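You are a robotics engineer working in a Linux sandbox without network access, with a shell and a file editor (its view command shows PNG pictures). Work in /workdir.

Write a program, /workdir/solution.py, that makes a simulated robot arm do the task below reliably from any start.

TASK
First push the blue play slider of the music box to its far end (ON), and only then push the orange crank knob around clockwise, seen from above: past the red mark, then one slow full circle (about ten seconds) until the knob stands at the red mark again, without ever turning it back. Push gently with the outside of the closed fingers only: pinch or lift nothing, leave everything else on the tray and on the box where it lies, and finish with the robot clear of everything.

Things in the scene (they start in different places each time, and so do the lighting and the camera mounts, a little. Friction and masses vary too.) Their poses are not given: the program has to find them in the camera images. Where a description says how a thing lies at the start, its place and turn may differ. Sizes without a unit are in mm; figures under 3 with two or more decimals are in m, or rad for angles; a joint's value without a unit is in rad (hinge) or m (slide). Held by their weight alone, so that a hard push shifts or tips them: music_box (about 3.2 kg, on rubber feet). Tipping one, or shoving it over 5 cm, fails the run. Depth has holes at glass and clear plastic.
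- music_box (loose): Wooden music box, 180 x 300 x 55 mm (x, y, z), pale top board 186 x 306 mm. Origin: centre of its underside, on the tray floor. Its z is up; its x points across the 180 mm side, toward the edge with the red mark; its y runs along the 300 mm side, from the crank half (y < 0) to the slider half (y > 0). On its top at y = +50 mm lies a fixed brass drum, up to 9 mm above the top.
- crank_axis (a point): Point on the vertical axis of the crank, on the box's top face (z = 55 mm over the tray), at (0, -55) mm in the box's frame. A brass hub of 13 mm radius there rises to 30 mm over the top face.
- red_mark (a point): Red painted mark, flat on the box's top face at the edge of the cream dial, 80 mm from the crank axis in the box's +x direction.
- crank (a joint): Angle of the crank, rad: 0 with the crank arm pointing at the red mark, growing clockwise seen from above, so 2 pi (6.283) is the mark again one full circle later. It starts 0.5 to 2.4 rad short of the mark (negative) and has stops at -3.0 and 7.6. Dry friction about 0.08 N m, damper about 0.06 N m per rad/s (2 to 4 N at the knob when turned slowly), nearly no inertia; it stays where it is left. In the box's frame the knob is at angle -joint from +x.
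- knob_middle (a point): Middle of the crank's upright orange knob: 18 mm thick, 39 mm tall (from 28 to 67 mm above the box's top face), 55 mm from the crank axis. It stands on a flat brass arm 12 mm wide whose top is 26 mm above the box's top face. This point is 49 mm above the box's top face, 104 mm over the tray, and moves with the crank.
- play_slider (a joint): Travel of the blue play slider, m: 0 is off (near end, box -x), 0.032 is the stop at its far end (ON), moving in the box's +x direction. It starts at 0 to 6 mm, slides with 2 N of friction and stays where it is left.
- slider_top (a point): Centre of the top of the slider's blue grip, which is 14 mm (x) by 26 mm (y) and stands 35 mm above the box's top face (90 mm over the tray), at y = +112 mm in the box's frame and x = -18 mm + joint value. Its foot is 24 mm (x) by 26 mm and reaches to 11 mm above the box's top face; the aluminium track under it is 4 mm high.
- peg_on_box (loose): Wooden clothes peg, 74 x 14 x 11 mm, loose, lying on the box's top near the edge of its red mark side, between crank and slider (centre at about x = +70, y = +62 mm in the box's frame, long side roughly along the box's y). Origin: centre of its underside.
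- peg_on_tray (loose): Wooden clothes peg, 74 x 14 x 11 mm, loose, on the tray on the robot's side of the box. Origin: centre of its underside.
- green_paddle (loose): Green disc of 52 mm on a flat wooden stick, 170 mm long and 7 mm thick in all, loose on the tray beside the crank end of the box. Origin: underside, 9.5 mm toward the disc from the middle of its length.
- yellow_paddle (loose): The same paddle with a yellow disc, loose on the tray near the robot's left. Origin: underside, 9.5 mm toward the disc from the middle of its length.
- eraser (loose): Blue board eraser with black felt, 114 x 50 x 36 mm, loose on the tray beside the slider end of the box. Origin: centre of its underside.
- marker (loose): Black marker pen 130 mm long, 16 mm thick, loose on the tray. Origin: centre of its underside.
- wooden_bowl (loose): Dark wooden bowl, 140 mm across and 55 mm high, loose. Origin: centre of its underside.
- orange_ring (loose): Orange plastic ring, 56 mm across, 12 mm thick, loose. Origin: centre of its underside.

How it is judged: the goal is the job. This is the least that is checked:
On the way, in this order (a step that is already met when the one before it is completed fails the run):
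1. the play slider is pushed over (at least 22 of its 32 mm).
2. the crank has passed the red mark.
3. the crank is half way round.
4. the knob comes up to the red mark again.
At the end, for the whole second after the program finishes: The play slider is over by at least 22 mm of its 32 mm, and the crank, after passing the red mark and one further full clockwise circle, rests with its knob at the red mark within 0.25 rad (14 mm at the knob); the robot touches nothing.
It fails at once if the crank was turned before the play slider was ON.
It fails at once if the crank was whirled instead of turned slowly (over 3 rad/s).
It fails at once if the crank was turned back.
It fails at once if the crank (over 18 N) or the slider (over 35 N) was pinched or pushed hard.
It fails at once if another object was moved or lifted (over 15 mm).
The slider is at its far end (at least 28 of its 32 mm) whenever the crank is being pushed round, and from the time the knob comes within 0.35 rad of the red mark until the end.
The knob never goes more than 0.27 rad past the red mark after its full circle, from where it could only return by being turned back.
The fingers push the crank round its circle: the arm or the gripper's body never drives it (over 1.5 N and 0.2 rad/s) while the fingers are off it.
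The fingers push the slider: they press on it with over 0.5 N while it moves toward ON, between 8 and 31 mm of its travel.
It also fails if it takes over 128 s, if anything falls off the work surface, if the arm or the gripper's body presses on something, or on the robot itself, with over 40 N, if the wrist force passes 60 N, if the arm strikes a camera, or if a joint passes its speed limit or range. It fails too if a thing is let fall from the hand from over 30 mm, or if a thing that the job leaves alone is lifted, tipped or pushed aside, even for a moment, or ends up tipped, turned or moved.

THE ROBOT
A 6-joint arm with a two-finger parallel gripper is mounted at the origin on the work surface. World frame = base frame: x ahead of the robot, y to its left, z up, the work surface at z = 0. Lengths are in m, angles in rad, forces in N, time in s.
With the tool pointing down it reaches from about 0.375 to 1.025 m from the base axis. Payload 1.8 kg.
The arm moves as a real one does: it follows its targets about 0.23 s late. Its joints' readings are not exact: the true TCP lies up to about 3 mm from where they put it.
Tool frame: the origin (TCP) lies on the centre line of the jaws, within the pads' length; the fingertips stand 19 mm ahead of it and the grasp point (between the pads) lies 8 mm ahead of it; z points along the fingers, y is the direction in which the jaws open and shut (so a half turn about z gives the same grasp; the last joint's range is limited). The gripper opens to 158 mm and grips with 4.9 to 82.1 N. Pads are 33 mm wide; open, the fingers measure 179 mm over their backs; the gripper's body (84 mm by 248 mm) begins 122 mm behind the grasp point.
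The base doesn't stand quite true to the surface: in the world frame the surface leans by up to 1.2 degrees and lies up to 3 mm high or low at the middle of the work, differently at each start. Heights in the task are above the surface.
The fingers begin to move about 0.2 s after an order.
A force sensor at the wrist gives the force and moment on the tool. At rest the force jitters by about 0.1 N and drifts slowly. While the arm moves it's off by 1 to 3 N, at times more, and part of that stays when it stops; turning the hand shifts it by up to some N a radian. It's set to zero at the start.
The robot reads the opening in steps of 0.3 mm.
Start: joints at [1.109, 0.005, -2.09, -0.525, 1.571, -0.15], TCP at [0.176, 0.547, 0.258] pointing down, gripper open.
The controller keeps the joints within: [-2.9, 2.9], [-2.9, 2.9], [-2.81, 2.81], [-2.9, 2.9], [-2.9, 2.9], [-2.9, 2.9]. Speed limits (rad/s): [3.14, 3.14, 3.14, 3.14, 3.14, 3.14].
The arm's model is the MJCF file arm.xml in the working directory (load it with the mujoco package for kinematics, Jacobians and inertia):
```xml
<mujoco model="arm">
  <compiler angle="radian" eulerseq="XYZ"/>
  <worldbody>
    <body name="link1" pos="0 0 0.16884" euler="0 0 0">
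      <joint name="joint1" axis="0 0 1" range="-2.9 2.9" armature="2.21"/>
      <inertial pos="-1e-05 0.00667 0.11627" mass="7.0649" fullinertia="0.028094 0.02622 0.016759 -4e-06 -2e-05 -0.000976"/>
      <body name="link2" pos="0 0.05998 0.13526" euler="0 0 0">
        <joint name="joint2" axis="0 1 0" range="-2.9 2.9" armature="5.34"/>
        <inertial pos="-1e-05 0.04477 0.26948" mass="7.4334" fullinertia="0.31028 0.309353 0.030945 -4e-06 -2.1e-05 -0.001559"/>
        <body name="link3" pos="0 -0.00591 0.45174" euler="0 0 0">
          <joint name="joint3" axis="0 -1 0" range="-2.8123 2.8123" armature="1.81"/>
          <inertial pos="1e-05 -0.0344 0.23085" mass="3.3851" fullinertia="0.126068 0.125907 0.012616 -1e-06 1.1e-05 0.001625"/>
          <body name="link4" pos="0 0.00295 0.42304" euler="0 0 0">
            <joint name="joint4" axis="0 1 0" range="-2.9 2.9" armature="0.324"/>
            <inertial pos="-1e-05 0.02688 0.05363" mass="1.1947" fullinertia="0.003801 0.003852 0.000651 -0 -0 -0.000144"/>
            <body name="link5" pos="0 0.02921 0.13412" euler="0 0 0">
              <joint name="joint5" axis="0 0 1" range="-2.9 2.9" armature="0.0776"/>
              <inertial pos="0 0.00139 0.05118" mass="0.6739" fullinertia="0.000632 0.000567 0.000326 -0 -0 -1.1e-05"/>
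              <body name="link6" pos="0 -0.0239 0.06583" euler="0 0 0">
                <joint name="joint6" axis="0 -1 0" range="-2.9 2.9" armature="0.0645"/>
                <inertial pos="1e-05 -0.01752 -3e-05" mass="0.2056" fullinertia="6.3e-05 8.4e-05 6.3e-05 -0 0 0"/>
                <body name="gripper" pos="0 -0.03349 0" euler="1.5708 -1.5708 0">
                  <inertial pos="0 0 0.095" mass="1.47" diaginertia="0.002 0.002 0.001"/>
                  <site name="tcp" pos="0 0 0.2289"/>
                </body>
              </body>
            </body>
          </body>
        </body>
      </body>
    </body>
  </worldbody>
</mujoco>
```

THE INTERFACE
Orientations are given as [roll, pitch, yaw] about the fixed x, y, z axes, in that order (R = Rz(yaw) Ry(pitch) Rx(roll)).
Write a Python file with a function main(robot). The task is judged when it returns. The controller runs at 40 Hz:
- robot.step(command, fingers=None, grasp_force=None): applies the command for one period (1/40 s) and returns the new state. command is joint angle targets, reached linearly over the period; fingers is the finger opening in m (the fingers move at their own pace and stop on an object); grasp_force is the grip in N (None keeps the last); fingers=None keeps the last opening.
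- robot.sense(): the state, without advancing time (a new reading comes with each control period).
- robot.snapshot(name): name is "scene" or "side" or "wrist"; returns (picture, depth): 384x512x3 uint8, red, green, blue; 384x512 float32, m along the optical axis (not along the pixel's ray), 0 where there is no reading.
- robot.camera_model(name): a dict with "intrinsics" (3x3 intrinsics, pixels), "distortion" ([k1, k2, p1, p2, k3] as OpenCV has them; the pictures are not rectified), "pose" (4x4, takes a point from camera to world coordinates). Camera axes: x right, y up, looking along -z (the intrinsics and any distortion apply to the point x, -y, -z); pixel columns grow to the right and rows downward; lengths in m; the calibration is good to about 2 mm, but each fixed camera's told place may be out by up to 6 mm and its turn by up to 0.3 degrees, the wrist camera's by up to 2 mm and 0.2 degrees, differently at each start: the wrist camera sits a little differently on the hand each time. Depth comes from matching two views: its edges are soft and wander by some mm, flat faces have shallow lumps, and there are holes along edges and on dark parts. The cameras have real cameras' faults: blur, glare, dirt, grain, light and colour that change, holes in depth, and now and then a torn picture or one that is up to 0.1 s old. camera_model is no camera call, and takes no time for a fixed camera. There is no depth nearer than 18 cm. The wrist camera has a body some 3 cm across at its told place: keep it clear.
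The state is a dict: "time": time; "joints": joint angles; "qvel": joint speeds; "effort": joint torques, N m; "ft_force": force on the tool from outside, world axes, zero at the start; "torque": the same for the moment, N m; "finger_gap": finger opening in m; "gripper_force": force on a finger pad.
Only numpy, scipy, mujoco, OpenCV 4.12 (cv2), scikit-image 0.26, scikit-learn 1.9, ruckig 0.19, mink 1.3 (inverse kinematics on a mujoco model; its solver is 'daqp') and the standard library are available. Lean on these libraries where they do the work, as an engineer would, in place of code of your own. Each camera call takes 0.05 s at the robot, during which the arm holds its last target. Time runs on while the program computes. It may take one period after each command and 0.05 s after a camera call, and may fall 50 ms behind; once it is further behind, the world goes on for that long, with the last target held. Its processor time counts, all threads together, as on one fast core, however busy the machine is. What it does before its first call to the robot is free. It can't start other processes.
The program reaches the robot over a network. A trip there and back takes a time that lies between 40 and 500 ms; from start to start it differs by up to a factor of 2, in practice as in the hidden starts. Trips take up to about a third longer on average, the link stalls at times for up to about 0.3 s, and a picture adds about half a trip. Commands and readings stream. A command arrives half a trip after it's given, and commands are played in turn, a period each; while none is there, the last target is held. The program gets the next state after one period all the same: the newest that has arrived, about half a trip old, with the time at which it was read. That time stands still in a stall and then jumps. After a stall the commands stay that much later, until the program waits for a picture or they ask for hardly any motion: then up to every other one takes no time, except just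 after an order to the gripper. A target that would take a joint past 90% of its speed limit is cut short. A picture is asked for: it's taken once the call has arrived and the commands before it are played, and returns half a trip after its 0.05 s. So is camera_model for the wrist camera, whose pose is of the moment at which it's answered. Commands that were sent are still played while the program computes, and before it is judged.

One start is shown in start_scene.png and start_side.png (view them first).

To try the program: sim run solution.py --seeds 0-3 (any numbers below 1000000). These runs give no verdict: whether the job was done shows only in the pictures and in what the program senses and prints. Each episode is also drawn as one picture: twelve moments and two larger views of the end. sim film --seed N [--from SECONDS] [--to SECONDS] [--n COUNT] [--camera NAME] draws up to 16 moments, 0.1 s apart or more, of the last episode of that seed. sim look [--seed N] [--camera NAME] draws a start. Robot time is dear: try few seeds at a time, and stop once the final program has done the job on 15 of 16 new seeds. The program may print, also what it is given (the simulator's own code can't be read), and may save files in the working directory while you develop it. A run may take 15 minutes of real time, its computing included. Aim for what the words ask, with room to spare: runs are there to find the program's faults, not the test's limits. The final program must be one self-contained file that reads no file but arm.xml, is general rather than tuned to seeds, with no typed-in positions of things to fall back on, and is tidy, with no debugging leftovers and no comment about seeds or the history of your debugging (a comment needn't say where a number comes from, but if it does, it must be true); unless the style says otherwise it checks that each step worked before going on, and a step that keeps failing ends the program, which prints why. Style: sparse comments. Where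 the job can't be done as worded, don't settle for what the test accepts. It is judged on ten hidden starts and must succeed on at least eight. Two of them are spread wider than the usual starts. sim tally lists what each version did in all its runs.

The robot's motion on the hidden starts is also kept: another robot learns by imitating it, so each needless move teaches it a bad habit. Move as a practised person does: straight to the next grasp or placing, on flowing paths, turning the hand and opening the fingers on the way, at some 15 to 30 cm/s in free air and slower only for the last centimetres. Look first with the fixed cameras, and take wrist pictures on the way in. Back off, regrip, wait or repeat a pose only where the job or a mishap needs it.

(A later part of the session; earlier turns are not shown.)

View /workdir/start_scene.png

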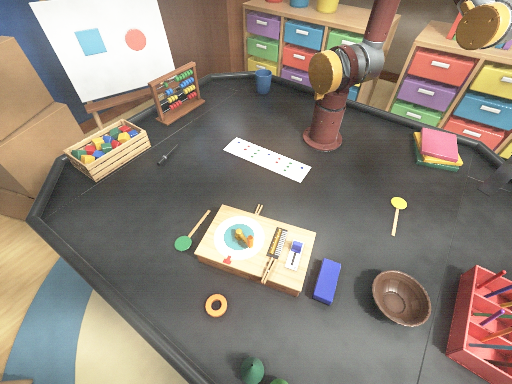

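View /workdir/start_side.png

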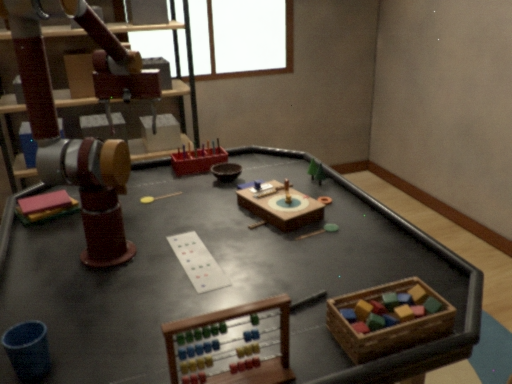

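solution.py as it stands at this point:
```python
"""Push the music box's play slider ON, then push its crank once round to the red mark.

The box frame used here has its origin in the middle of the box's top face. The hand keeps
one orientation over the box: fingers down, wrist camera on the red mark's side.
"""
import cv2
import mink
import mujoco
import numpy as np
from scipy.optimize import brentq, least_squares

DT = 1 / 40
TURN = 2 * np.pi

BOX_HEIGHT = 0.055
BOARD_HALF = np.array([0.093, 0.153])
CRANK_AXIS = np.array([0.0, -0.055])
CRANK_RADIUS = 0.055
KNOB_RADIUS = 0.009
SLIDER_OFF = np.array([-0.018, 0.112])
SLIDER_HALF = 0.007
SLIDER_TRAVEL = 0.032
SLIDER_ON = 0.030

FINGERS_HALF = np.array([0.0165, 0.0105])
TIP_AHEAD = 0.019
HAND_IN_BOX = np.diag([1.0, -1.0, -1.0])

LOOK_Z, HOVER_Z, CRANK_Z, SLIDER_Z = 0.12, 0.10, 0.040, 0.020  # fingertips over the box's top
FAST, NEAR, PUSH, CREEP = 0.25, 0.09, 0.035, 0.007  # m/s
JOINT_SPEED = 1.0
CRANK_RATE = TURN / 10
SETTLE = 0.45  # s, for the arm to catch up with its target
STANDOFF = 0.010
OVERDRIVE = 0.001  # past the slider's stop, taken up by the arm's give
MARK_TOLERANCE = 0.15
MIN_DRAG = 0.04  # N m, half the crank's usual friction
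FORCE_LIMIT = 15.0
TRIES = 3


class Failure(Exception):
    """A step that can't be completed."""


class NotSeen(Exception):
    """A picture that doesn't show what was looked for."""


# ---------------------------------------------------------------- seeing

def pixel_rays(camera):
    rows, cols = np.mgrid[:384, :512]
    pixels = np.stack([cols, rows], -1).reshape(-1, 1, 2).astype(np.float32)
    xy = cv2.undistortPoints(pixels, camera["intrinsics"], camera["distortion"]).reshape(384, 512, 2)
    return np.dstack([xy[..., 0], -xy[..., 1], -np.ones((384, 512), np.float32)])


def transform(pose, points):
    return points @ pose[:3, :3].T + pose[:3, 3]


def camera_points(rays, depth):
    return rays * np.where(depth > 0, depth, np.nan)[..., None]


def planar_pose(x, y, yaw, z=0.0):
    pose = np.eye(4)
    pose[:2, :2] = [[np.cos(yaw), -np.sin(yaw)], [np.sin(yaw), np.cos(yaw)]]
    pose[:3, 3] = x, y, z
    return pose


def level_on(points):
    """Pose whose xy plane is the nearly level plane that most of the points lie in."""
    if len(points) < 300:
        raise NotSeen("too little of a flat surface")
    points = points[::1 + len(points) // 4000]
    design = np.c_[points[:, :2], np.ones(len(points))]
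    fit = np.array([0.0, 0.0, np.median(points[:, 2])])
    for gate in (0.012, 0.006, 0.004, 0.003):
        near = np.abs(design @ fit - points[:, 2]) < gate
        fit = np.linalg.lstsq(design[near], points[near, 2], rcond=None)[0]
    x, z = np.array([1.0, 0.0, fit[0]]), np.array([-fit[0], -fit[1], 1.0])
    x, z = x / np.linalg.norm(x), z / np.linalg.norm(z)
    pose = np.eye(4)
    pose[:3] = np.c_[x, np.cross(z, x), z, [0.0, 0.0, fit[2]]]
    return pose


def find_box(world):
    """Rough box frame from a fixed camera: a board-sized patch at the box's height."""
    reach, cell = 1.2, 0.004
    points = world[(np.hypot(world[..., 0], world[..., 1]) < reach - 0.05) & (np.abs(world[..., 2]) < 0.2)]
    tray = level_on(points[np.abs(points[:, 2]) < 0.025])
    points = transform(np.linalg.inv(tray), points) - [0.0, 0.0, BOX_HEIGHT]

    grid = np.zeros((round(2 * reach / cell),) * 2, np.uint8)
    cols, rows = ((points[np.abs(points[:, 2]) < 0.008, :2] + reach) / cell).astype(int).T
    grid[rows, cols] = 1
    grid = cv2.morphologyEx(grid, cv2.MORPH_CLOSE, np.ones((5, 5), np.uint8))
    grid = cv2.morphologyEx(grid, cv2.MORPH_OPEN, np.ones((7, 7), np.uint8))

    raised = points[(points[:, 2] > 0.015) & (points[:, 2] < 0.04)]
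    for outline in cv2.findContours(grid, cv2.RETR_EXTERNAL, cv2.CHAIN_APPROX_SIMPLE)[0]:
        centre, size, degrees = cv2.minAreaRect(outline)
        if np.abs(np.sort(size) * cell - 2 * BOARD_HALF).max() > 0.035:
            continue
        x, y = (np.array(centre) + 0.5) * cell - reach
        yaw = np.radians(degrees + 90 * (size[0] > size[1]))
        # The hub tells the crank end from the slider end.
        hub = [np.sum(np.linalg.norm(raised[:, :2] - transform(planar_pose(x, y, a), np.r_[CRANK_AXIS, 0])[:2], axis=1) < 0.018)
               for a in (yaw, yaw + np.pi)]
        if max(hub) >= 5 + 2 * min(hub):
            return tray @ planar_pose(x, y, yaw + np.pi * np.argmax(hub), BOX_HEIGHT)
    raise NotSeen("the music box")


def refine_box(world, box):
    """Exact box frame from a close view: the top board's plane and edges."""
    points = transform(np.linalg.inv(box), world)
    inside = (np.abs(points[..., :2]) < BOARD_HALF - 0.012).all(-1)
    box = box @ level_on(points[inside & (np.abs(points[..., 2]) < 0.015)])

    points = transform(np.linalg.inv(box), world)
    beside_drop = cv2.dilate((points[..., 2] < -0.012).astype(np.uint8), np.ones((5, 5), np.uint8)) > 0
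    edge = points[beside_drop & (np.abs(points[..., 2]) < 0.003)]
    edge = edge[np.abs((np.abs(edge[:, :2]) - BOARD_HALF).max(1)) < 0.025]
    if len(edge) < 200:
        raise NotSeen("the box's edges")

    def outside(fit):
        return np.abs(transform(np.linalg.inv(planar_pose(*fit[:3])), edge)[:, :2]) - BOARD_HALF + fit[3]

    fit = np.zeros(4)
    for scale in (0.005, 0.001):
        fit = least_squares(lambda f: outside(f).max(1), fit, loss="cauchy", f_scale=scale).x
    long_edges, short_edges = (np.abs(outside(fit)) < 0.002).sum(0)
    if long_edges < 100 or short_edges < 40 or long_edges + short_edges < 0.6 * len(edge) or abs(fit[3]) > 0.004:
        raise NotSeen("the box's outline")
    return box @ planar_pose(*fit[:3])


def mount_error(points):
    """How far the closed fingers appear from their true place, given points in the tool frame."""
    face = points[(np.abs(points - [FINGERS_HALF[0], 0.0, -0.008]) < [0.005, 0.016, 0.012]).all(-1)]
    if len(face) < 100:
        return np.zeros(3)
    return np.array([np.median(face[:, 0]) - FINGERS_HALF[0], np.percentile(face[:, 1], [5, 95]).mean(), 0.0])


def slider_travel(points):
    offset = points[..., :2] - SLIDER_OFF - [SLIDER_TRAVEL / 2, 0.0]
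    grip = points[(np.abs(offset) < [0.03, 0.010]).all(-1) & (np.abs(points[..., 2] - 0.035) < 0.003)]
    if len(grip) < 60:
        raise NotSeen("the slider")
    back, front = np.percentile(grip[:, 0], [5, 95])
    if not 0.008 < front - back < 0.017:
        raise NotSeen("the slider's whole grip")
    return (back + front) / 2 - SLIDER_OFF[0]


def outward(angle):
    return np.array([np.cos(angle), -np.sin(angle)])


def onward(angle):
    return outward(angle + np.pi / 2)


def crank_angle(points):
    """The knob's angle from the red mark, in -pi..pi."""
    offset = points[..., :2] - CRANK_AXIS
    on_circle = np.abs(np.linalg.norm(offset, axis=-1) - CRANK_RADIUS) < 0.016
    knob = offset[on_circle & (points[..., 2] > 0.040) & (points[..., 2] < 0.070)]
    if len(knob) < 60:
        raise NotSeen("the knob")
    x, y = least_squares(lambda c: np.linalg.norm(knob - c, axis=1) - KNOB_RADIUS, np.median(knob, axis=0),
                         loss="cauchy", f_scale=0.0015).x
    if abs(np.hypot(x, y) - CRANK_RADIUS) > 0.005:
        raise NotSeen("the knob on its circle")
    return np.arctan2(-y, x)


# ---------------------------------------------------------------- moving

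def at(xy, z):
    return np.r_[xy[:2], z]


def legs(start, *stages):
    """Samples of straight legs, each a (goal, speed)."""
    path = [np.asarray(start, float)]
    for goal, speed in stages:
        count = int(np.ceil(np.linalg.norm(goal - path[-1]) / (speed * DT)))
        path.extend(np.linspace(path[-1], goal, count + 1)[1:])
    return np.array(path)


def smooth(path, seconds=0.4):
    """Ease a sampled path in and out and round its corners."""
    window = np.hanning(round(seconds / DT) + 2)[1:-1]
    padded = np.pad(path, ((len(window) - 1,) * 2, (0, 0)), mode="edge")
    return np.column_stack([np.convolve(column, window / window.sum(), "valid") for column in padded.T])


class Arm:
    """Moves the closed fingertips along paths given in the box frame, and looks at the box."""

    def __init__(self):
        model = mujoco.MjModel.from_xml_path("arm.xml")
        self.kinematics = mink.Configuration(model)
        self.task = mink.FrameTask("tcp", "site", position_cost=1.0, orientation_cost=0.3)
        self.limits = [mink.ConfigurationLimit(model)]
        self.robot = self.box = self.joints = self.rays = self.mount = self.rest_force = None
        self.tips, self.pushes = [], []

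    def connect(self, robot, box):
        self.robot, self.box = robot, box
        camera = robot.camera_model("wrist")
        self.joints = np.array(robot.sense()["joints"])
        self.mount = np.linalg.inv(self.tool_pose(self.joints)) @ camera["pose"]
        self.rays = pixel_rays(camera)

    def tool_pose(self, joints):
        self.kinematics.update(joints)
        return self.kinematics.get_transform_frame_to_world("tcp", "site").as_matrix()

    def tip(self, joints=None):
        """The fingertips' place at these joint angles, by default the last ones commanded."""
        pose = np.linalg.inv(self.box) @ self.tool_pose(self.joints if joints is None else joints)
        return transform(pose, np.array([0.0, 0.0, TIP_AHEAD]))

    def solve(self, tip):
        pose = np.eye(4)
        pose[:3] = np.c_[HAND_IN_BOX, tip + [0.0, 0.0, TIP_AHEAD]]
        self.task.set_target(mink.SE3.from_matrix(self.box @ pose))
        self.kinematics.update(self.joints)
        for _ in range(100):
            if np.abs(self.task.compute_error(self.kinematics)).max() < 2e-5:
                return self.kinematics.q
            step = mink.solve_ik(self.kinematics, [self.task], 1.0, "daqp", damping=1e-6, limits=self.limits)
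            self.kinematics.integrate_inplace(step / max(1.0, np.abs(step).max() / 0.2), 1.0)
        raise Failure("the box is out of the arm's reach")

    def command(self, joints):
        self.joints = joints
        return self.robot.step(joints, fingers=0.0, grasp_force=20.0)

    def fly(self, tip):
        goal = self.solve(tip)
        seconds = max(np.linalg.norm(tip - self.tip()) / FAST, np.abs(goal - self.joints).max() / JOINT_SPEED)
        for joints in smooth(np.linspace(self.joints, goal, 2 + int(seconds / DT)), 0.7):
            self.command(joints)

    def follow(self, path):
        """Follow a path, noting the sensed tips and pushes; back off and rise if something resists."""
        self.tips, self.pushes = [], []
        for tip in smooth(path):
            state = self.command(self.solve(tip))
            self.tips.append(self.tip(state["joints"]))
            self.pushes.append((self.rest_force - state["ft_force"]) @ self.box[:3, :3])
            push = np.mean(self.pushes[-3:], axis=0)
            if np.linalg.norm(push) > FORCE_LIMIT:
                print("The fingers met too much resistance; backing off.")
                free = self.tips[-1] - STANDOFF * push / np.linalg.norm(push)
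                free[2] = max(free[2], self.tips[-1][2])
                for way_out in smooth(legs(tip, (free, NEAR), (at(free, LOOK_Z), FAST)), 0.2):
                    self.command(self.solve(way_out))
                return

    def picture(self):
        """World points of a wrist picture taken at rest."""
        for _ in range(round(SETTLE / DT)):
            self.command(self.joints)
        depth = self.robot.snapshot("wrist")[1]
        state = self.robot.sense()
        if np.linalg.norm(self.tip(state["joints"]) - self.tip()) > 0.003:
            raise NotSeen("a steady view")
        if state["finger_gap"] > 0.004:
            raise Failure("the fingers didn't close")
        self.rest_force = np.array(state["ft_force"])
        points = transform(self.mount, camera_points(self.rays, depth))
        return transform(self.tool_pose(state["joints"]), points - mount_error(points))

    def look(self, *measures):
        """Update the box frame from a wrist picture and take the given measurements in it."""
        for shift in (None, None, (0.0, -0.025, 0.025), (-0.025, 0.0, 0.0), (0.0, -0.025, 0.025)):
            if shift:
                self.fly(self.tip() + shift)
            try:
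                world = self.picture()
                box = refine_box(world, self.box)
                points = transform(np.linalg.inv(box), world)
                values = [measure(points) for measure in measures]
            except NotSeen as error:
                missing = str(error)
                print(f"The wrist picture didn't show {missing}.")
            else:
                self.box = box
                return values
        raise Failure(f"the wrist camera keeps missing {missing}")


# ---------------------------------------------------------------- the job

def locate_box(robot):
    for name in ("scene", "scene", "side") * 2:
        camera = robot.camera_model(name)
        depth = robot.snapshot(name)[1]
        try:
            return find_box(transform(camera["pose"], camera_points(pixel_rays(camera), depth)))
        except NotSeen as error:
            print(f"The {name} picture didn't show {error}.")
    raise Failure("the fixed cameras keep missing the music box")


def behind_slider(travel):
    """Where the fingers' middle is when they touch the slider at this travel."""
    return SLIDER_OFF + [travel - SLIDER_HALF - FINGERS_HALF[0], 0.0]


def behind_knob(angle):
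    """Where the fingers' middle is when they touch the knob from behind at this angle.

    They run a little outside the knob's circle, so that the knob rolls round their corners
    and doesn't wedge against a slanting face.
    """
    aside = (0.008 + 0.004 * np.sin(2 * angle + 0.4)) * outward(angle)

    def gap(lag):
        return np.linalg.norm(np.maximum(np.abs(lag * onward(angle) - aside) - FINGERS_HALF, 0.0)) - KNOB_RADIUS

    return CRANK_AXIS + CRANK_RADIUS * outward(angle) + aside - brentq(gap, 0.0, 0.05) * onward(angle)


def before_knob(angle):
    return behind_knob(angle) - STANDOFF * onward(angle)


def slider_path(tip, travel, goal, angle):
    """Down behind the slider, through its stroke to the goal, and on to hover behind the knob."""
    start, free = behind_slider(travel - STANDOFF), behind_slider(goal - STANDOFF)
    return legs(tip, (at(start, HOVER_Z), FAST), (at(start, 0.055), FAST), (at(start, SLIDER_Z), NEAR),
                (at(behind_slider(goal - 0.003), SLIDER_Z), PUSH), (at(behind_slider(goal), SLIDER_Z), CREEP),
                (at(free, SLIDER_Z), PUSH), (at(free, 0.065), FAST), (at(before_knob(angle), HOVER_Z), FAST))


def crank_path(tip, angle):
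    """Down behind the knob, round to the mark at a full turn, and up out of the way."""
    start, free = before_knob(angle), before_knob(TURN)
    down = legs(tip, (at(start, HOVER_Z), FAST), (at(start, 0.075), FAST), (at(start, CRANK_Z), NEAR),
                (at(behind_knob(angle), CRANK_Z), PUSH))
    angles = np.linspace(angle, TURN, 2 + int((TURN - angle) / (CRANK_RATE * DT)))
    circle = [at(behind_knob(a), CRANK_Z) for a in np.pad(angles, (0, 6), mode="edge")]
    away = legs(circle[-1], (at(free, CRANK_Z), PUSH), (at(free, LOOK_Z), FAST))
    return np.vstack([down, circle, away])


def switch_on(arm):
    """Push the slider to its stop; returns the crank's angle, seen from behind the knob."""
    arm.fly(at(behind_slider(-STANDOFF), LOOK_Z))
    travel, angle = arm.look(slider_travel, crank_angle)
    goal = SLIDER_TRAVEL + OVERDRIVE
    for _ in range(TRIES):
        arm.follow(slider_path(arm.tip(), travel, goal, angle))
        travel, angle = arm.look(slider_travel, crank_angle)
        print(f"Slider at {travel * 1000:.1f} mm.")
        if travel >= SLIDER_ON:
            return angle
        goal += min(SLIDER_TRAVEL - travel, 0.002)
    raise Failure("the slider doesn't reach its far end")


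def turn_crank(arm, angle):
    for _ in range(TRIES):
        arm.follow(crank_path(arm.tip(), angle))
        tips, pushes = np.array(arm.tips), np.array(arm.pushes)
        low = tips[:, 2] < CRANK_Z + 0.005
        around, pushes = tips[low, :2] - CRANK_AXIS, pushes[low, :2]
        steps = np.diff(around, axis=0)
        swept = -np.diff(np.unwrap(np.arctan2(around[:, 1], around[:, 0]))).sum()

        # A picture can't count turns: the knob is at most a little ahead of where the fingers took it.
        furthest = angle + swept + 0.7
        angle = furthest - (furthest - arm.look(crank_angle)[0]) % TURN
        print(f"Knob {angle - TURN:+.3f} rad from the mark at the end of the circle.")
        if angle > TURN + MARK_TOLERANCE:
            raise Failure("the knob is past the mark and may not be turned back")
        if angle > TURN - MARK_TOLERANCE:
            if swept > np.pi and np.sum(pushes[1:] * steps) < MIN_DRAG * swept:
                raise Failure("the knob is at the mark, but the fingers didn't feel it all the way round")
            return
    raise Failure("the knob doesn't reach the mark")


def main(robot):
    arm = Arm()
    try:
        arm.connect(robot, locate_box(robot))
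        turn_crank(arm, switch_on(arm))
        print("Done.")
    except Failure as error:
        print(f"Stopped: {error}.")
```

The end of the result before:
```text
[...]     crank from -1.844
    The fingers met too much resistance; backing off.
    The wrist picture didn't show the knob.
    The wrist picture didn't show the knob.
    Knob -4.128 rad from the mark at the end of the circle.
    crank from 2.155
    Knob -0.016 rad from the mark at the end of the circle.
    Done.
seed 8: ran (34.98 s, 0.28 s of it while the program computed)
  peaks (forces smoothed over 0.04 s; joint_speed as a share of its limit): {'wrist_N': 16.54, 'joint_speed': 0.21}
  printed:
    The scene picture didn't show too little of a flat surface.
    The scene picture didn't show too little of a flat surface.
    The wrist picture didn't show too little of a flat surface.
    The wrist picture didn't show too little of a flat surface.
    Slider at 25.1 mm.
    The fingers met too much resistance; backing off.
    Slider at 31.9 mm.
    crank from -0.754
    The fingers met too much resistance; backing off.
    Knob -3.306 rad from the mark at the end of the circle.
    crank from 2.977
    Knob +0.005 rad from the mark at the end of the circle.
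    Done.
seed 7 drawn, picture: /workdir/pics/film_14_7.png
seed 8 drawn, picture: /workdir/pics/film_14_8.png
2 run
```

```bash
cd /workdir; python - <<'E'
s=open("solution.py").read()
s=s.replace('goal += min(SLIDER_TRAVEL - travel, 0.002)','goal += OVERDRIVE')
s=s.replace('"too little of a flat surface"','"enough of a flat surface"')
s=s.replace('rad from the mark at the end of the circle."','rad from the end of its full circle."')
s=s.replace('''        hub = [np.sum(np.linalg.norm(raised[:, :2] - transform(planar_pose(x, y, a), np.r_[CRANK_AXIS, 0])[:2], axis=1) < 0.018)
               for a in (yaw, yaw + np.pi)]
''','''        local = transform(np.linalg.inv(planar_pose(x, y, yaw)), raised)[:, :2]
        hub = [np.sum(np.linalg.norm(local - axis, axis=1) < 0.018) for axis in (CRANK_AXIS, -CRANK_AXIS)]
''')
s=s.replace('''def turn_crank(arm, angle):
''','''def turn_crank(arm, angle):
    """Push the knob past the mark and one full circle on."""
''')
open("solution.py","w").write(s)
E
sim run solution.py --seeds 100-107 | grep -v drawn
```

```text
seed 100: ran (25.67 s, 0.15 s of it while the program computed)
  peaks (forces smoothed over 0.04 s; joint_speed as a share of its limit): {'wrist_N': 6.48, 'joint_speed': 0.14}
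  printed:
    Slider at 31.8 mm.
    Knob -0.019 rad from the end of its full circle.
    Done.
seed 101: ran (26.97 s, 0.05 s of it while the program computed)
  peaks (forces smoothed over 0.04 s; joint_speed as a share of its limit): {'wrist_N': 5.56, 'joint_speed': 0.18}
  printed:
    Slider at 31.7 mm.
    Knob -0.037 rad from the end of its full circle.
    Done.
seed 102: ran (25.26 s, 0.14 s of it while the program computed)
  peaks (forces smoothed over 0.04 s; joint_speed as a share of its limit): {'wrist_N': 6.78, 'joint_speed': 0.15}
  printed:
    Slider at 32.1 mm.
    Knob -0.025 rad from the end of its full circle.
    Done.
seed 103: ran (24.72 s, 0.13 s of it while the program computed)
  peaks (forces smoothed over 0.04 s; joint_speed as a share of its limit): {'wrist_N': 6.59, 'joint_speed': 0.17}
  printed:
    Slider at 31.8 mm.
    Knob +0.010 rad from the end of its full circle.
    Done.
seed 104: ran (26.11 s, 0.13 s of it while the program computed)
  peaks (forces smoothed over 0.04 s; joint_speed as a share of its limit): {'wrist_N': 4.94, 'joint_speed': 0.15}
  printed:
    Slider at 31.7 mm.
    Knob -0.035 rad from the end of its full circle.
    Done.
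seed 105: ran (25.71 s, 0.15 s of it while the program computed)
  peaks (forces smoothed over 0.04 s; joint_speed as a share of its limit): {'wrist_N': 6.01, 'joint_speed': 0.17}
  printed:
    Slider at 31.4 mm.
    Knob -0.053 rad from the end of its full circle.
    Done.
seed 106: ran (24.92 s, 0.14 s of it while the program computed)
  peaks (forces smoothed over 0.04 s; joint_speed as a share of its limit): {'wrist_N': 6.49, 'joint_speed': 0.19}
  printed:
    Slider at 31.8 mm.
    Knob -0.002 rad from the end of its full circle.
    Done.
seed 107: ran (26.3 s, 0.16 s of it while the program computed)
  peaks (forces smoothed over 0.04 s; joint_speed as a share of its limit): {'wrist_N': 5.92, 'joint_speed': 0.17}
  printed:
    Slider at 31.1 mm.
    Knob -0.028 rad from the end of its full circle.
    Done.
8 run
```

```bash
cd /workdir; sim run solution.py --seeds 108-115; sim tally; python - <<'E'
import cv2,glob,numpy as np,os
ims=[]
for s in range(100,116):
    f=max(glob.glob(f"pics/film_*_{s}.png"),key=os.path.getmtime); im=cv2.imread(f)[675:,:600]; ims.append(cv2.resize(im,(500,375),interpolation=cv2.INTER_AREA))
cv2.imwrite("pics/a.png",np.vstack([np.hstack(ims[i:i+4]) for i in range(0,16,4)]))
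E
```

View /workdir/pics/a.png

```bash
cd /workdir; cat solution.py
```

```text
seed 108: ran (27.26 s, 0.21 s of it while the program computed)
  peaks (forces smoothed over 0.04 s; joint_speed as a share of its limit): {'wrist_N': 5.24, 'joint_speed': 0.16}
  printed:
    Slider at 31.7 mm.
    Knob -0.032 rad from the end of its full circle.
    Done.
seed 109: ran (24.96 s, 0.05 s of it while the program computed)
  peaks (forces smoothed over 0.04 s; joint_speed as a share of its limit): {'wrist_N': 4.69, 'joint_speed': 0.15}
  printed:
    Slider at 31.8 mm.
    Knob -0.022 rad from the end of its full circle.
    Done.
seed 110: ran (27.23 s, 0.21 s of it while the program computed)
  peaks (forces smoothed over 0.04 s; joint_speed as a share of its limit): {'wrist_N': 6.38, 'joint_speed': 0.19}
  printed:
    Slider at 31.3 mm.
    Knob -0.025 rad from the end of its full circle.
    Done.
seed 111: ran (25.63 s, 0.19 s of it while the program computed)
  peaks (forces smoothed over 0.04 s; joint_speed as a share of its limit): {'wrist_N': 6.03, 'joint_speed': 0.18}
  printed:
    Slider at 32.3 mm.
    Knob -0.022 rad from the end of its full circle.
    Done.
seed 112: ran (27.02 s, 0.15 s of it while the program computed)
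  peaks (forces smoothed over 0.04 s; joint_speed as a share of its limit): {'wrist_N': 6.56, 'joint_speed': 0.15}
  printed:
    Slider at 31.7 mm.
    Knob -0.033 rad from the end of its full circle.
    Done.
seed 113: ran (26.92 s, 0.13 s of it while the program computed)
  peaks (forces smoothed over 0.04 s; joint_speed as a share of its limit): {'wrist_N': 6.38, 'joint_speed': 0.17}
  printed:
    Slider at 31.6 mm.
    Knob -0.024 rad from the end of its full circle.
    Done.
seed 114: ran (25.73 s)
  peaks (forces smoothed over 0.04 s; joint_speed as a share of its limit): {'wrist_N': 5.98, 'joint_speed': 0.19}
  printed:
    Slider at 31.7 mm.
    Knob -0.024 rad from the end of its full circle.
    Done.
seed 115: ran (27.27 s, 0.05 s of it while the program computed)
  peaks (forces smoothed over 0.04 s; joint_speed as a share of its limit): {'wrist_N': 5.17, 'joint_speed': 0.2}
  printed:
    Slider at 31.9 mm.
    Knob -0.020 rad from the end of its full circle.
    Done.
seed 108 drawn, picture: /workdir/pics/film_30_108.png
seed 109 drawn, picture: /workdir/pics/film_30_109.png
seed 110 drawn, picture: /workdir/pics/film_30_110.png
seed 111 drawn, picture: /workdir/pics/film_30_111.png
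seed 112 drawn, picture: /workdir/pics/film_30_112.png
seed 113 drawn, picture: /workdir/pics/film_30_113.png
seed 114 drawn, picture: /workdir/pics/film_30_114.png
seed 115 drawn, picture: /workdir/pics/film_30_115.png
8 run
version 1, dev/grab.py: 2 runs, on seeds 0-1; peak wrist force 1 N, highest fall 0 mm, largest shift of a thing to be left alone 0 mm
version 2, dev/hover.py: 3 runs, on seeds 0-2; peak wrist force 2 N, highest fall 0 mm, largest shift of a thing to be left alone 0 mm
version 3, dev/logged.py: 7 runs, on seeds 0-6; peak wrist force 10 N, highest fall 0 mm, largest shift of a thing to be left alone 0 mm
version 4, dev/faults.py: 2 runs, on seeds 7-8; peak wrist force 16 N, highest fall 0 mm, largest shift of a thing to be left alone 0 mm
version 5, solution.py as it stands: 16 runs, on seeds 100-115; peak wrist force 7 N, highest fall 0 mm, largest shift of a thing to be left alone 0 mm
```

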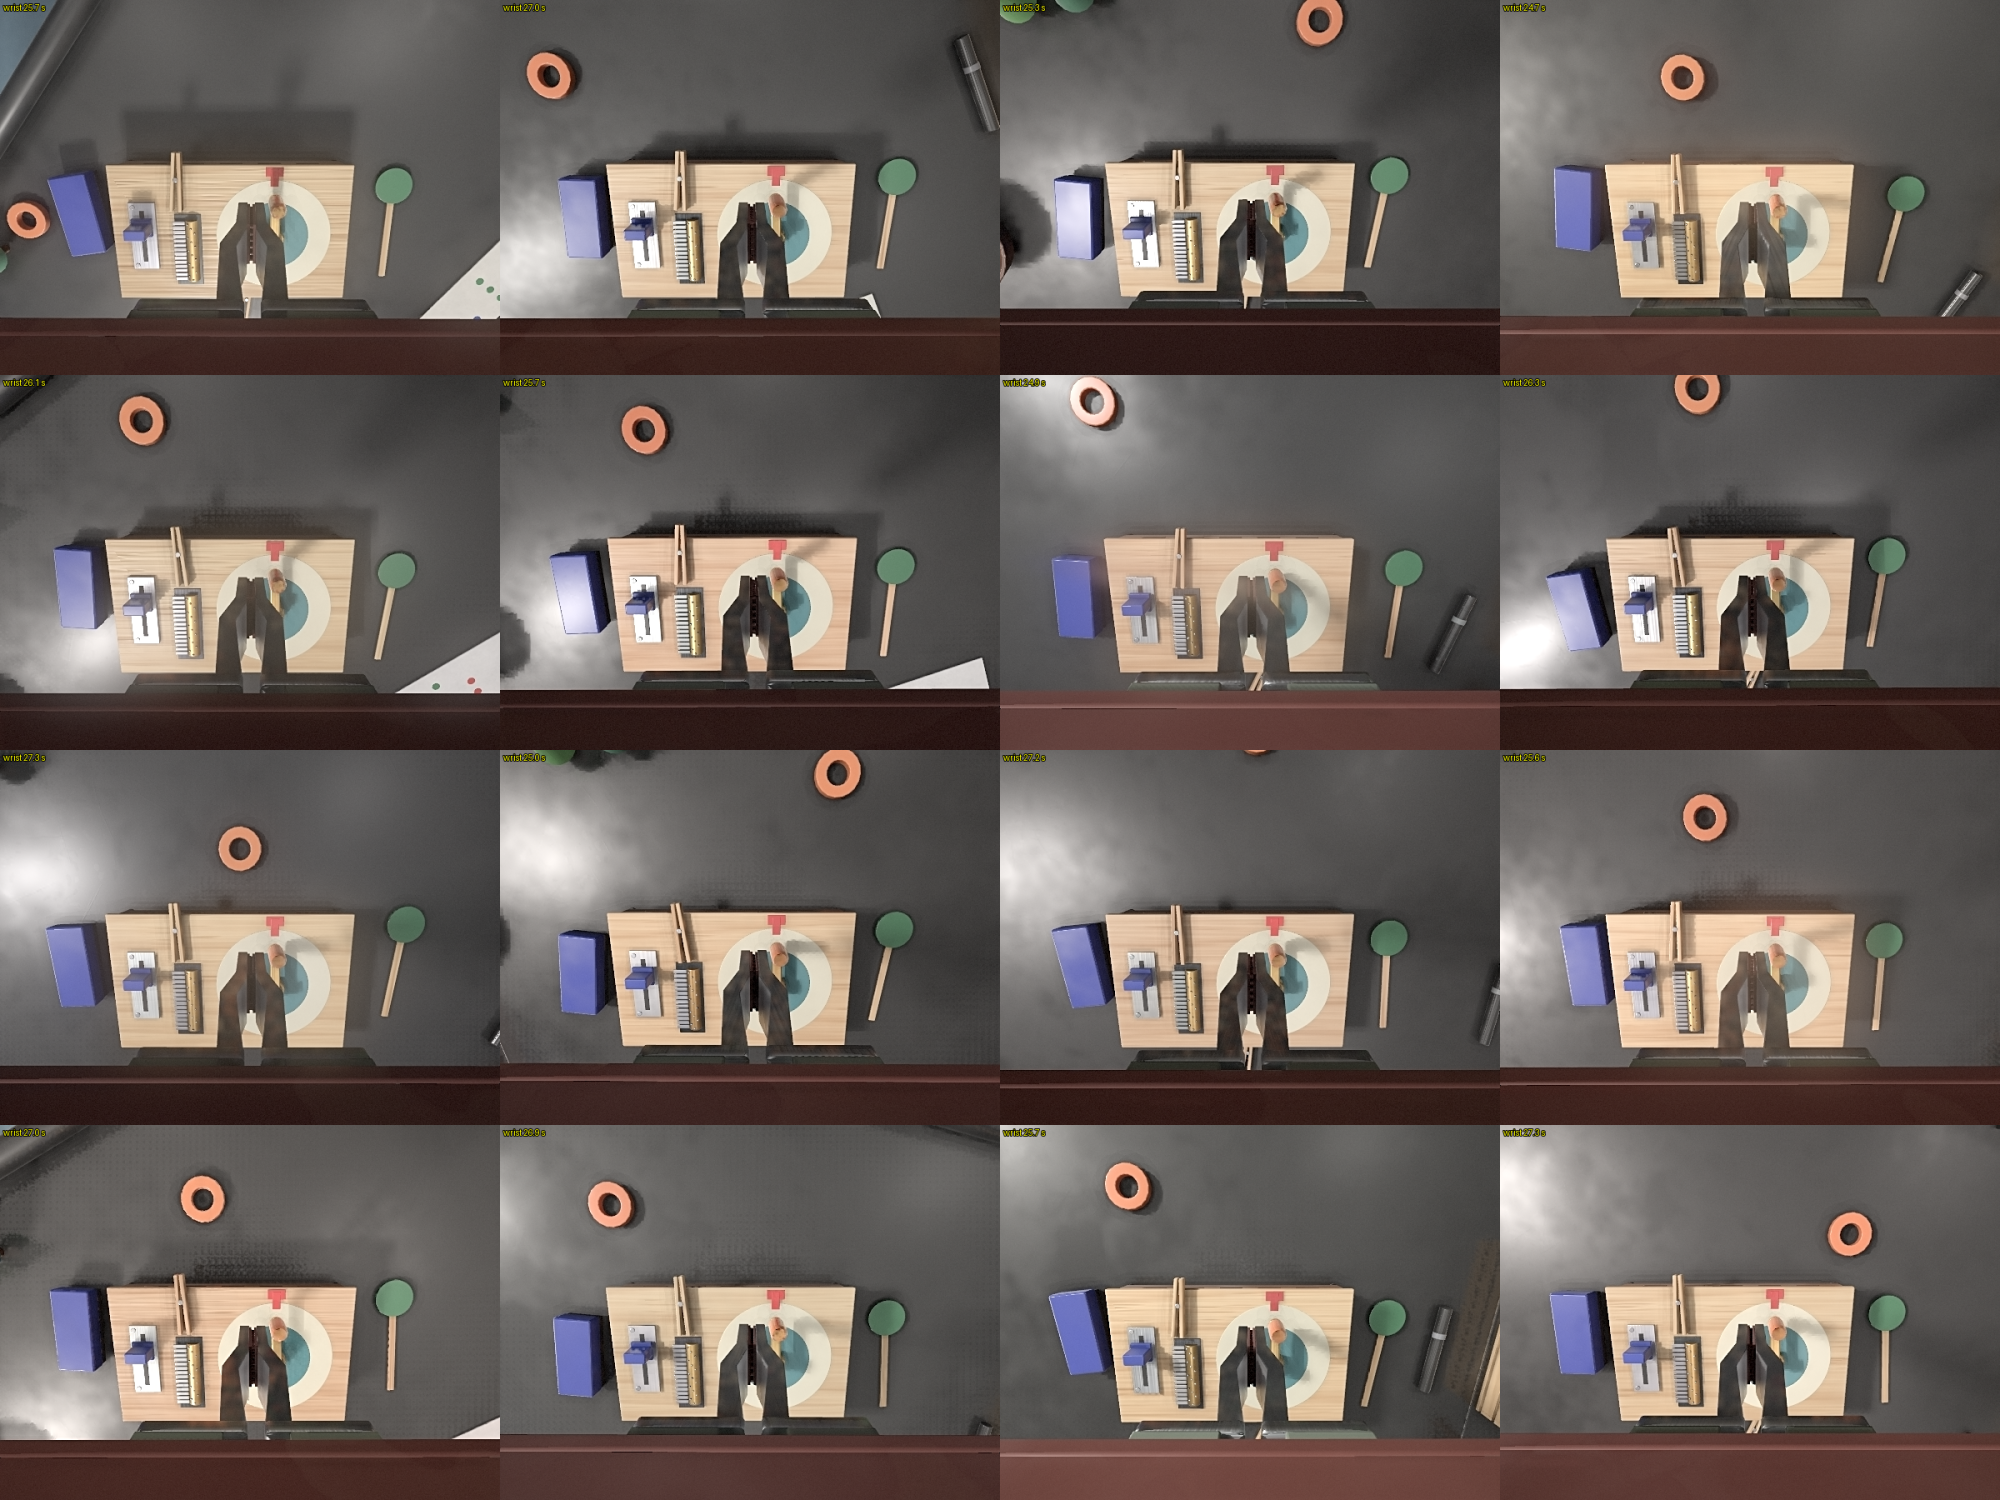

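```text
"""Push the music box's play slider ON, then push its crank once round to the red mark.

The box frame used here has its origin in the middle of the box's top face. The hand keeps
one orientation over the box: fingers down, wrist camera on the red mark's side.
"""
import cv2
import mink
import mujoco
import numpy as np
from scipy.optimize import brentq, least_squares

DT = 1 / 40
TURN = 2 * np.pi

BOX_HEIGHT = 0.055
BOARD_HALF = np.array([0.093, 0.153])
CRANK_AXIS = np.array([0.0, -0.055])
CRANK_RADIUS = 0.055
KNOB_RADIUS = 0.009
SLIDER_OFF = np.array([-0.018, 0.112])
SLIDER_HALF = 0.007
SLIDER_TRAVEL = 0.032
SLIDER_ON = 0.030

FINGERS_HALF = np.array([0.0165, 0.0105])
TIP_AHEAD = 0.019
HAND_IN_BOX = np.diag([1.0, -1.0, -1.0])

LOOK_Z, HOVER_Z, CRANK_Z, SLIDER_Z = 0.12, 0.10, 0.040, 0.020  # fingertips over the box's top
FAST, NEAR, PUSH, CREEP = 0.25, 0.09, 0.035, 0.007  # m/s
JOINT_SPEED = 1.0
CRANK_RATE = TURN / 10
SETTLE = 0.45  # s, for the arm to catch up with its target
STANDOFF = 0.010
OVERDRIVE = 0.001  # past the slider's stop, taken up by the arm's give
MARK_TOLERANCE = 0.15
MIN_DRAG = 0.04  # N m, half the crank's usual friction
FORCE_LIMIT = 15.0
TRIES = 3


class Failure(Exception):
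    """A step that can't be completed."""


class NotSeen(Exception):
    """A picture that doesn't show what was looked for."""


# ---------------------------------------------------------------- seeing

def pixel_rays(camera):
    rows, cols = np.mgrid[:384, :512]
    pixels = np.stack([cols, rows], -1).reshape(-1, 1, 2).astype(np.float32)
    xy = cv2.undistortPoints(pixels, camera["intrinsics"], camera["distortion"]).reshape(384, 512, 2)
    return np.dstack([xy[..., 0], -xy[..., 1], -np.ones((384, 512), np.float32)])


def transform(pose, points):
    return points @ pose[:3, :3].T + pose[:3, 3]


def camera_points(rays, depth):
    return rays * np.where(depth > 0, depth, np.nan)[..., None]


def planar_pose(x, y, yaw, z=0.0):
    pose = np.eye(4)
    pose[:2, :2] = [[np.cos(yaw), -np.sin(yaw)], [np.sin(yaw), np.cos(yaw)]]
    pose[:3, 3] = x, y, z
    return pose


def level_on(points):
    """Pose whose xy plane is the nearly level plane that most of the points lie in."""
    if len(points) < 300:
        raise NotSeen("enough of a flat surface")
    points = points[::1 + len(points) // 4000]
    design = np.c_[points[:, :2], np.ones(len(points))]
    fit = np.array([0.0, 0.0, np.median(points[:, 2])])
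    for gate in (0.012, 0.006, 0.004, 0.003):
        near = np.abs(design @ fit - points[:, 2]) < gate
        fit = np.linalg.lstsq(design[near], points[near, 2], rcond=None)[0]
    x, z = np.array([1.0, 0.0, fit[0]]), np.array([-fit[0], -fit[1], 1.0])
    x, z = x / np.linalg.norm(x), z / np.linalg.norm(z)
    pose = np.eye(4)
    pose[:3] = np.c_[x, np.cross(z, x), z, [0.0, 0.0, fit[2]]]
    return pose


def find_box(world):
    """Rough box frame from a fixed camera: a board-sized patch at the box's height."""
    reach, cell = 1.2, 0.004
    points = world[(np.hypot(world[..., 0], world[..., 1]) < reach - 0.05) & (np.abs(world[..., 2]) < 0.2)]
    tray = level_on(points[np.abs(points[:, 2]) < 0.025])
    points = transform(np.linalg.inv(tray), points) - [0.0, 0.0, BOX_HEIGHT]

    grid = np.zeros((round(2 * reach / cell),) * 2, np.uint8)
    cols, rows = ((points[np.abs(points[:, 2]) < 0.008, :2] + reach) / cell).astype(int).T
    grid[rows, cols] = 1
    grid = cv2.morphologyEx(grid, cv2.MORPH_CLOSE, np.ones((5, 5), np.uint8))
    grid = cv2.morphologyEx(grid, cv2.MORPH_OPEN, np.ones((7, 7), np.uint8))

    raised = points[(points[:, 2] > 0.015) & (points[:, 2] < 0.04)]
    for outline in cv2.findContours(grid, cv2.RETR_EXTERNAL, cv2.CHAIN_APPROX_SIMPLE)[0]:
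        centre, size, degrees = cv2.minAreaRect(outline)
        if np.abs(np.sort(size) * cell - 2 * BOARD_HALF).max() > 0.035:
            continue
        x, y = (np.array(centre) + 0.5) * cell - reach
        yaw = np.radians(degrees + 90 * (size[0] > size[1]))
        # The hub tells the crank end from the slider end.
        local = transform(np.linalg.inv(planar_pose(x, y, yaw)), raised)[:, :2]
        hub = [np.sum(np.linalg.norm(local - axis, axis=1) < 0.018) for axis in (CRANK_AXIS, -CRANK_AXIS)]
        if max(hub) >= 5 + 2 * min(hub):
            return tray @ planar_pose(x, y, yaw + np.pi * np.argmax(hub), BOX_HEIGHT)
    raise NotSeen("the music box")


def refine_box(world, box):
    """Exact box frame from a close view: the top board's plane and edges."""
    points = transform(np.linalg.inv(box), world)
    inside = (np.abs(points[..., :2]) < BOARD_HALF - 0.012).all(-1)
    box = box @ level_on(points[inside & (np.abs(points[..., 2]) < 0.015)])

    points = transform(np.linalg.inv(box), world)
    beside_drop = cv2.dilate((points[..., 2] < -0.012).astype(np.uint8), np.ones((5, 5), np.uint8)) > 0
    edge = points[beside_drop & (np.abs(points[..., 2]) < 0.003)]
    edge = edge[np.abs((np.abs(edge[:, :2]) - BOARD_HALF).max(1)) < 0.025]
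    if len(edge) < 200:
        raise NotSeen("the box's edges")

    def outside(fit):
        return np.abs(transform(np.linalg.inv(planar_pose(*fit[:3])), edge)[:, :2]) - BOARD_HALF + fit[3]

    fit = np.zeros(4)
    for scale in (0.005, 0.001):
        fit = least_squares(lambda f: outside(f).max(1), fit, loss="cauchy", f_scale=scale).x
    long_edges, short_edges = (np.abs(outside(fit)) < 0.002).sum(0)
    if long_edges < 100 or short_edges < 40 or long_edges + short_edges < 0.6 * len(edge) or abs(fit[3]) > 0.004:
        raise NotSeen("the box's outline")
    return box @ planar_pose(*fit[:3])


def mount_error(points):
    """How far the closed fingers appear from their true place, given points in the tool frame."""
    face = points[(np.abs(points - [FINGERS_HALF[0], 0.0, -0.008]) < [0.005, 0.016, 0.012]).all(-1)]
    if len(face) < 100:
        return np.zeros(3)
    return np.array([np.median(face[:, 0]) - FINGERS_HALF[0], np.percentile(face[:, 1], [5, 95]).mean(), 0.0])


def slider_travel(points):
    offset = points[..., :2] - SLIDER_OFF - [SLIDER_TRAVEL / 2, 0.0]
    grip = points[(np.abs(offset) < [0.03, 0.010]).all(-1) & (np.abs(points[..., 2] - 0.035) < 0.003)]
    if len(grip) < 60:
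        raise NotSeen("the slider")
    back, front = np.percentile(grip[:, 0], [5, 95])
    if not 0.008 < front - back < 0.017:
        raise NotSeen("the slider's whole grip")
    return (back + front) / 2 - SLIDER_OFF[0]


def outward(angle):
    return np.array([np.cos(angle), -np.sin(angle)])


def onward(angle):
    return outward(angle + np.pi / 2)


def crank_angle(points):
    """The knob's angle from the red mark, in -pi..pi."""
    offset = points[..., :2] - CRANK_AXIS
    on_circle = np.abs(np.linalg.norm(offset, axis=-1) - CRANK_RADIUS) < 0.016
    knob = offset[on_circle & (points[..., 2] > 0.040) & (points[..., 2] < 0.070)]
    if len(knob) < 60:
        raise NotSeen("the knob")
    x, y = least_squares(lambda c: np.linalg.norm(knob - c, axis=1) - KNOB_RADIUS, np.median(knob, axis=0),
                         loss="cauchy", f_scale=0.0015).x
    if abs(np.hypot(x, y) - CRANK_RADIUS) > 0.005:
        raise NotSeen("the knob on its circle")
    return np.arctan2(-y, x)


# ---------------------------------------------------------------- moving

def at(xy, z):
    return np.r_[xy[:2], z]


def legs(start, *stages):
    """Samples of straight legs, each a (goal, speed)."""
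    path = [np.asarray(start, float)]
    for goal, speed in stages:
        count = int(np.ceil(np.linalg.norm(goal - path[-1]) / (speed * DT)))
        path.extend(np.linspace(path[-1], goal, count + 1)[1:])
    return np.array(path)


def smooth(path, seconds=0.4):
    """Ease a sampled path in and out and round its corners."""
    window = np.hanning(round(seconds / DT) + 2)[1:-1]
    padded = np.pad(path, ((len(window) - 1,) * 2, (0, 0)), mode="edge")
    return np.column_stack([np.convolve(column, window / window.sum(), "valid") for column in padded.T])


class Arm:
    """Moves the closed fingertips along paths given in the box frame, and looks at the box."""

    def __init__(self):
        model = mujoco.MjModel.from_xml_path("arm.xml")
        self.kinematics = mink.Configuration(model)
        self.task = mink.FrameTask("tcp", "site", position_cost=1.0, orientation_cost=0.3)
        self.limits = [mink.ConfigurationLimit(model)]
        self.robot = self.box = self.joints = self.rays = self.mount = self.rest_force = None
        self.tips, self.pushes = [], []

    def connect(self, robot, box):
        self.robot, self.box = robot, box
        camera = robot.camera_model("wrist")
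        self.joints = np.array(robot.sense()["joints"])
        self.mount = np.linalg.inv(self.tool_pose(self.joints)) @ camera["pose"]
        self.rays = pixel_rays(camera)

    def tool_pose(self, joints):
        self.kinematics.update(joints)
        return self.kinematics.get_transform_frame_to_world("tcp", "site").as_matrix()

    def tip(self, joints=None):
        """The fingertips' place at these joint angles, by default the last ones commanded."""
        pose = np.linalg.inv(self.box) @ self.tool_pose(self.joints if joints is None else joints)
        return transform(pose, np.array([0.0, 0.0, TIP_AHEAD]))

    def solve(self, tip):
        pose = np.eye(4)
        pose[:3] = np.c_[HAND_IN_BOX, tip + [0.0, 0.0, TIP_AHEAD]]
        self.task.set_target(mink.SE3.from_matrix(self.box @ pose))
        self.kinematics.update(self.joints)
        for _ in range(100):
            if np.abs(self.task.compute_error(self.kinematics)).max() < 2e-5:
                return self.kinematics.q
            step = mink.solve_ik(self.kinematics, [self.task], 1.0, "daqp", damping=1e-6, limits=self.limits)
            self.kinematics.integrate_inplace(step / max(1.0, np.abs(step).max() / 0.2), 1.0)
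        raise Failure("the box is out of the arm's reach")

    def command(self, joints):
        self.joints = joints
        return self.robot.step(joints, fingers=0.0, grasp_force=20.0)

    def fly(self, tip):
        goal = self.solve(tip)
        seconds = max(np.linalg.norm(tip - self.tip()) / FAST, np.abs(goal - self.joints).max() / JOINT_SPEED)
        for joints in smooth(np.linspace(self.joints, goal, 2 + int(seconds / DT)), 0.7):
            self.command(joints)

    def follow(self, path):
        """Follow a path, noting the sensed tips and pushes; back off and rise if something resists."""
        self.tips, self.pushes = [], []
        for tip in smooth(path):
            state = self.command(self.solve(tip))
            self.tips.append(self.tip(state["joints"]))
            self.pushes.append((self.rest_force - state["ft_force"]) @ self.box[:3, :3])
            push = np.mean(self.pushes[-3:], axis=0)
            if np.linalg.norm(push) > FORCE_LIMIT:
                print("The fingers met too much resistance; backing off.")
                free = self.tips[-1] - STANDOFF * push / np.linalg.norm(push)
                free[2] = max(free[2], self.tips[-1][2])
                for way_out in smooth(legs(tip, (free, NEAR), (at(free, LOOK_Z), FAST)), 0.2):
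                    self.command(self.solve(way_out))
                return

    def picture(self):
        """World points of a wrist picture taken at rest."""
        for _ in range(round(SETTLE / DT)):
            self.command(self.joints)
        depth = self.robot.snapshot("wrist")[1]
        state = self.robot.sense()
        if np.linalg.norm(self.tip(state["joints"]) - self.tip()) > 0.003:
            raise NotSeen("a steady view")
        if state["finger_gap"] > 0.004:
            raise Failure("the fingers didn't close")
        self.rest_force = np.array(state["ft_force"])
        points = transform(self.mount, camera_points(self.rays, depth))
        return transform(self.tool_pose(state["joints"]), points - mount_error(points))

    def look(self, *measures):
        """Update the box frame from a wrist picture and take the given measurements in it."""
        for shift in (None, None, (0.0, -0.025, 0.025), (-0.025, 0.0, 0.0), (0.0, -0.025, 0.025)):
            if shift:
                self.fly(self.tip() + shift)
            try:
                world = self.picture()
                box = refine_box(world, self.box)
                points = transform(np.linalg.inv(box), world)
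                values = [measure(points) for measure in measures]
            except NotSeen as error:
                missing = str(error)
                print(f"The wrist picture didn't show {missing}.")
            else:
                self.box = box
                return values
        raise Failure(f"the wrist camera keeps missing {missing}")


# ---------------------------------------------------------------- the job

def locate_box(robot):
    for name in ("scene", "scene", "side") * 2:
        camera = robot.camera_model(name)
        depth = robot.snapshot(name)[1]
        try:
            return find_box(transform(camera["pose"], camera_points(pixel_rays(camera), depth)))
        except NotSeen as error:
            print(f"The {name} picture didn't show {error}.")
    raise Failure("the fixed cameras keep missing the music box")


def behind_slider(travel):
    """Where the fingers' middle is when they touch the slider at this travel."""
    return SLIDER_OFF + [travel - SLIDER_HALF - FINGERS_HALF[0], 0.0]


def behind_knob(angle):
    """Where the fingers' middle is when they touch the knob from behind at this angle.

    They run a little outside the knob's circle, so that the knob rolls round their corners
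    and doesn't wedge against a slanting face.
    """
    aside = (0.008 + 0.004 * np.sin(2 * angle + 0.4)) * outward(angle)

    def gap(lag):
        return np.linalg.norm(np.maximum(np.abs(lag * onward(angle) - aside) - FINGERS_HALF, 0.0)) - KNOB_RADIUS

    return CRANK_AXIS + CRANK_RADIUS * outward(angle) + aside - brentq(gap, 0.0, 0.05) * onward(angle)


def before_knob(angle):
    return behind_knob(angle) - STANDOFF * onward(angle)


def slider_path(tip, travel, goal, angle):
    """Down behind the slider, through its stroke to the goal, and on to hover behind the knob."""
    start, free = behind_slider(travel - STANDOFF), behind_slider(goal - STANDOFF)
    return legs(tip, (at(start, HOVER_Z), FAST), (at(start, 0.055), FAST), (at(start, SLIDER_Z), NEAR),
                (at(behind_slider(goal - 0.003), SLIDER_Z), PUSH), (at(behind_slider(goal), SLIDER_Z), CREEP),
                (at(free, SLIDER_Z), PUSH), (at(free, 0.065), FAST), (at(before_knob(angle), HOVER_Z), FAST))


def crank_path(tip, angle):
    """Down behind the knob, round to the mark at a full turn, and up out of the way."""
    start, free = before_knob(angle), before_knob(TURN)
    down = legs(tip, (at(start, HOVER_Z), FAST), (at(start, 0.075), FAST), (at(start, CRANK_Z), NEAR),
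                (at(behind_knob(angle), CRANK_Z), PUSH))
    angles = np.linspace(angle, TURN, 2 + int((TURN - angle) / (CRANK_RATE * DT)))
    circle = [at(behind_knob(a), CRANK_Z) for a in np.pad(angles, (0, 6), mode="edge")]
    away = legs(circle[-1], (at(free, CRANK_Z), PUSH), (at(free, LOOK_Z), FAST))
    return np.vstack([down, circle, away])


def switch_on(arm):
    """Push the slider to its stop; returns the crank's angle, seen from behind the knob."""
    arm.fly(at(behind_slider(-STANDOFF), LOOK_Z))
    travel, angle = arm.look(slider_travel, crank_angle)
    goal = SLIDER_TRAVEL + OVERDRIVE
    for _ in range(TRIES):
        arm.follow(slider_path(arm.tip(), travel, goal, angle))
        travel, angle = arm.look(slider_travel, crank_angle)
        print(f"Slider at {travel * 1000:.1f} mm.")
        if travel >= SLIDER_ON:
            return angle
        goal += OVERDRIVE
    raise Failure("the slider doesn't reach its far end")


def turn_crank(arm, angle):
    """Push the knob past the mark and one full circle on."""
    for _ in range(TRIES):
        arm.follow(crank_path(arm.tip(), angle))
        tips, pushes = np.array(arm.tips), np.array(arm.pushes)
        low = tips[:, 2] < CRANK_Z + 0.005
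        around, pushes = tips[low, :2] - CRANK_AXIS, pushes[low, :2]
        steps = np.diff(around, axis=0)
        swept = -np.diff(np.unwrap(np.arctan2(around[:, 1], around[:, 0]))).sum()

        # A picture can't count turns: the knob is at most a little ahead of where the fingers took it.
        furthest = angle + swept + 0.7
        angle = furthest - (furthest - arm.look(crank_angle)[0]) % TURN
        print(f"Knob {angle - TURN:+.3f} rad from the end of its full circle.")
        if angle > TURN + MARK_TOLERANCE:
            raise Failure("the knob is past the mark and may not be turned back")
        if angle > TURN - MARK_TOLERANCE:
            if swept > np.pi and np.sum(pushes[1:] * steps) < MIN_DRAG * swept:
                raise Failure("the knob is at the mark, but the fingers didn't feel it all the way round")
            return
    raise Failure("the knob doesn't reach the mark")


def main(robot):
    arm = Arm()
    try:
        arm.connect(robot, locate_box(robot))
        turn_crank(arm, switch_on(arm))
        print("Done.")
    except Failure as error:
        print(f"Stopped: {error}.")
```

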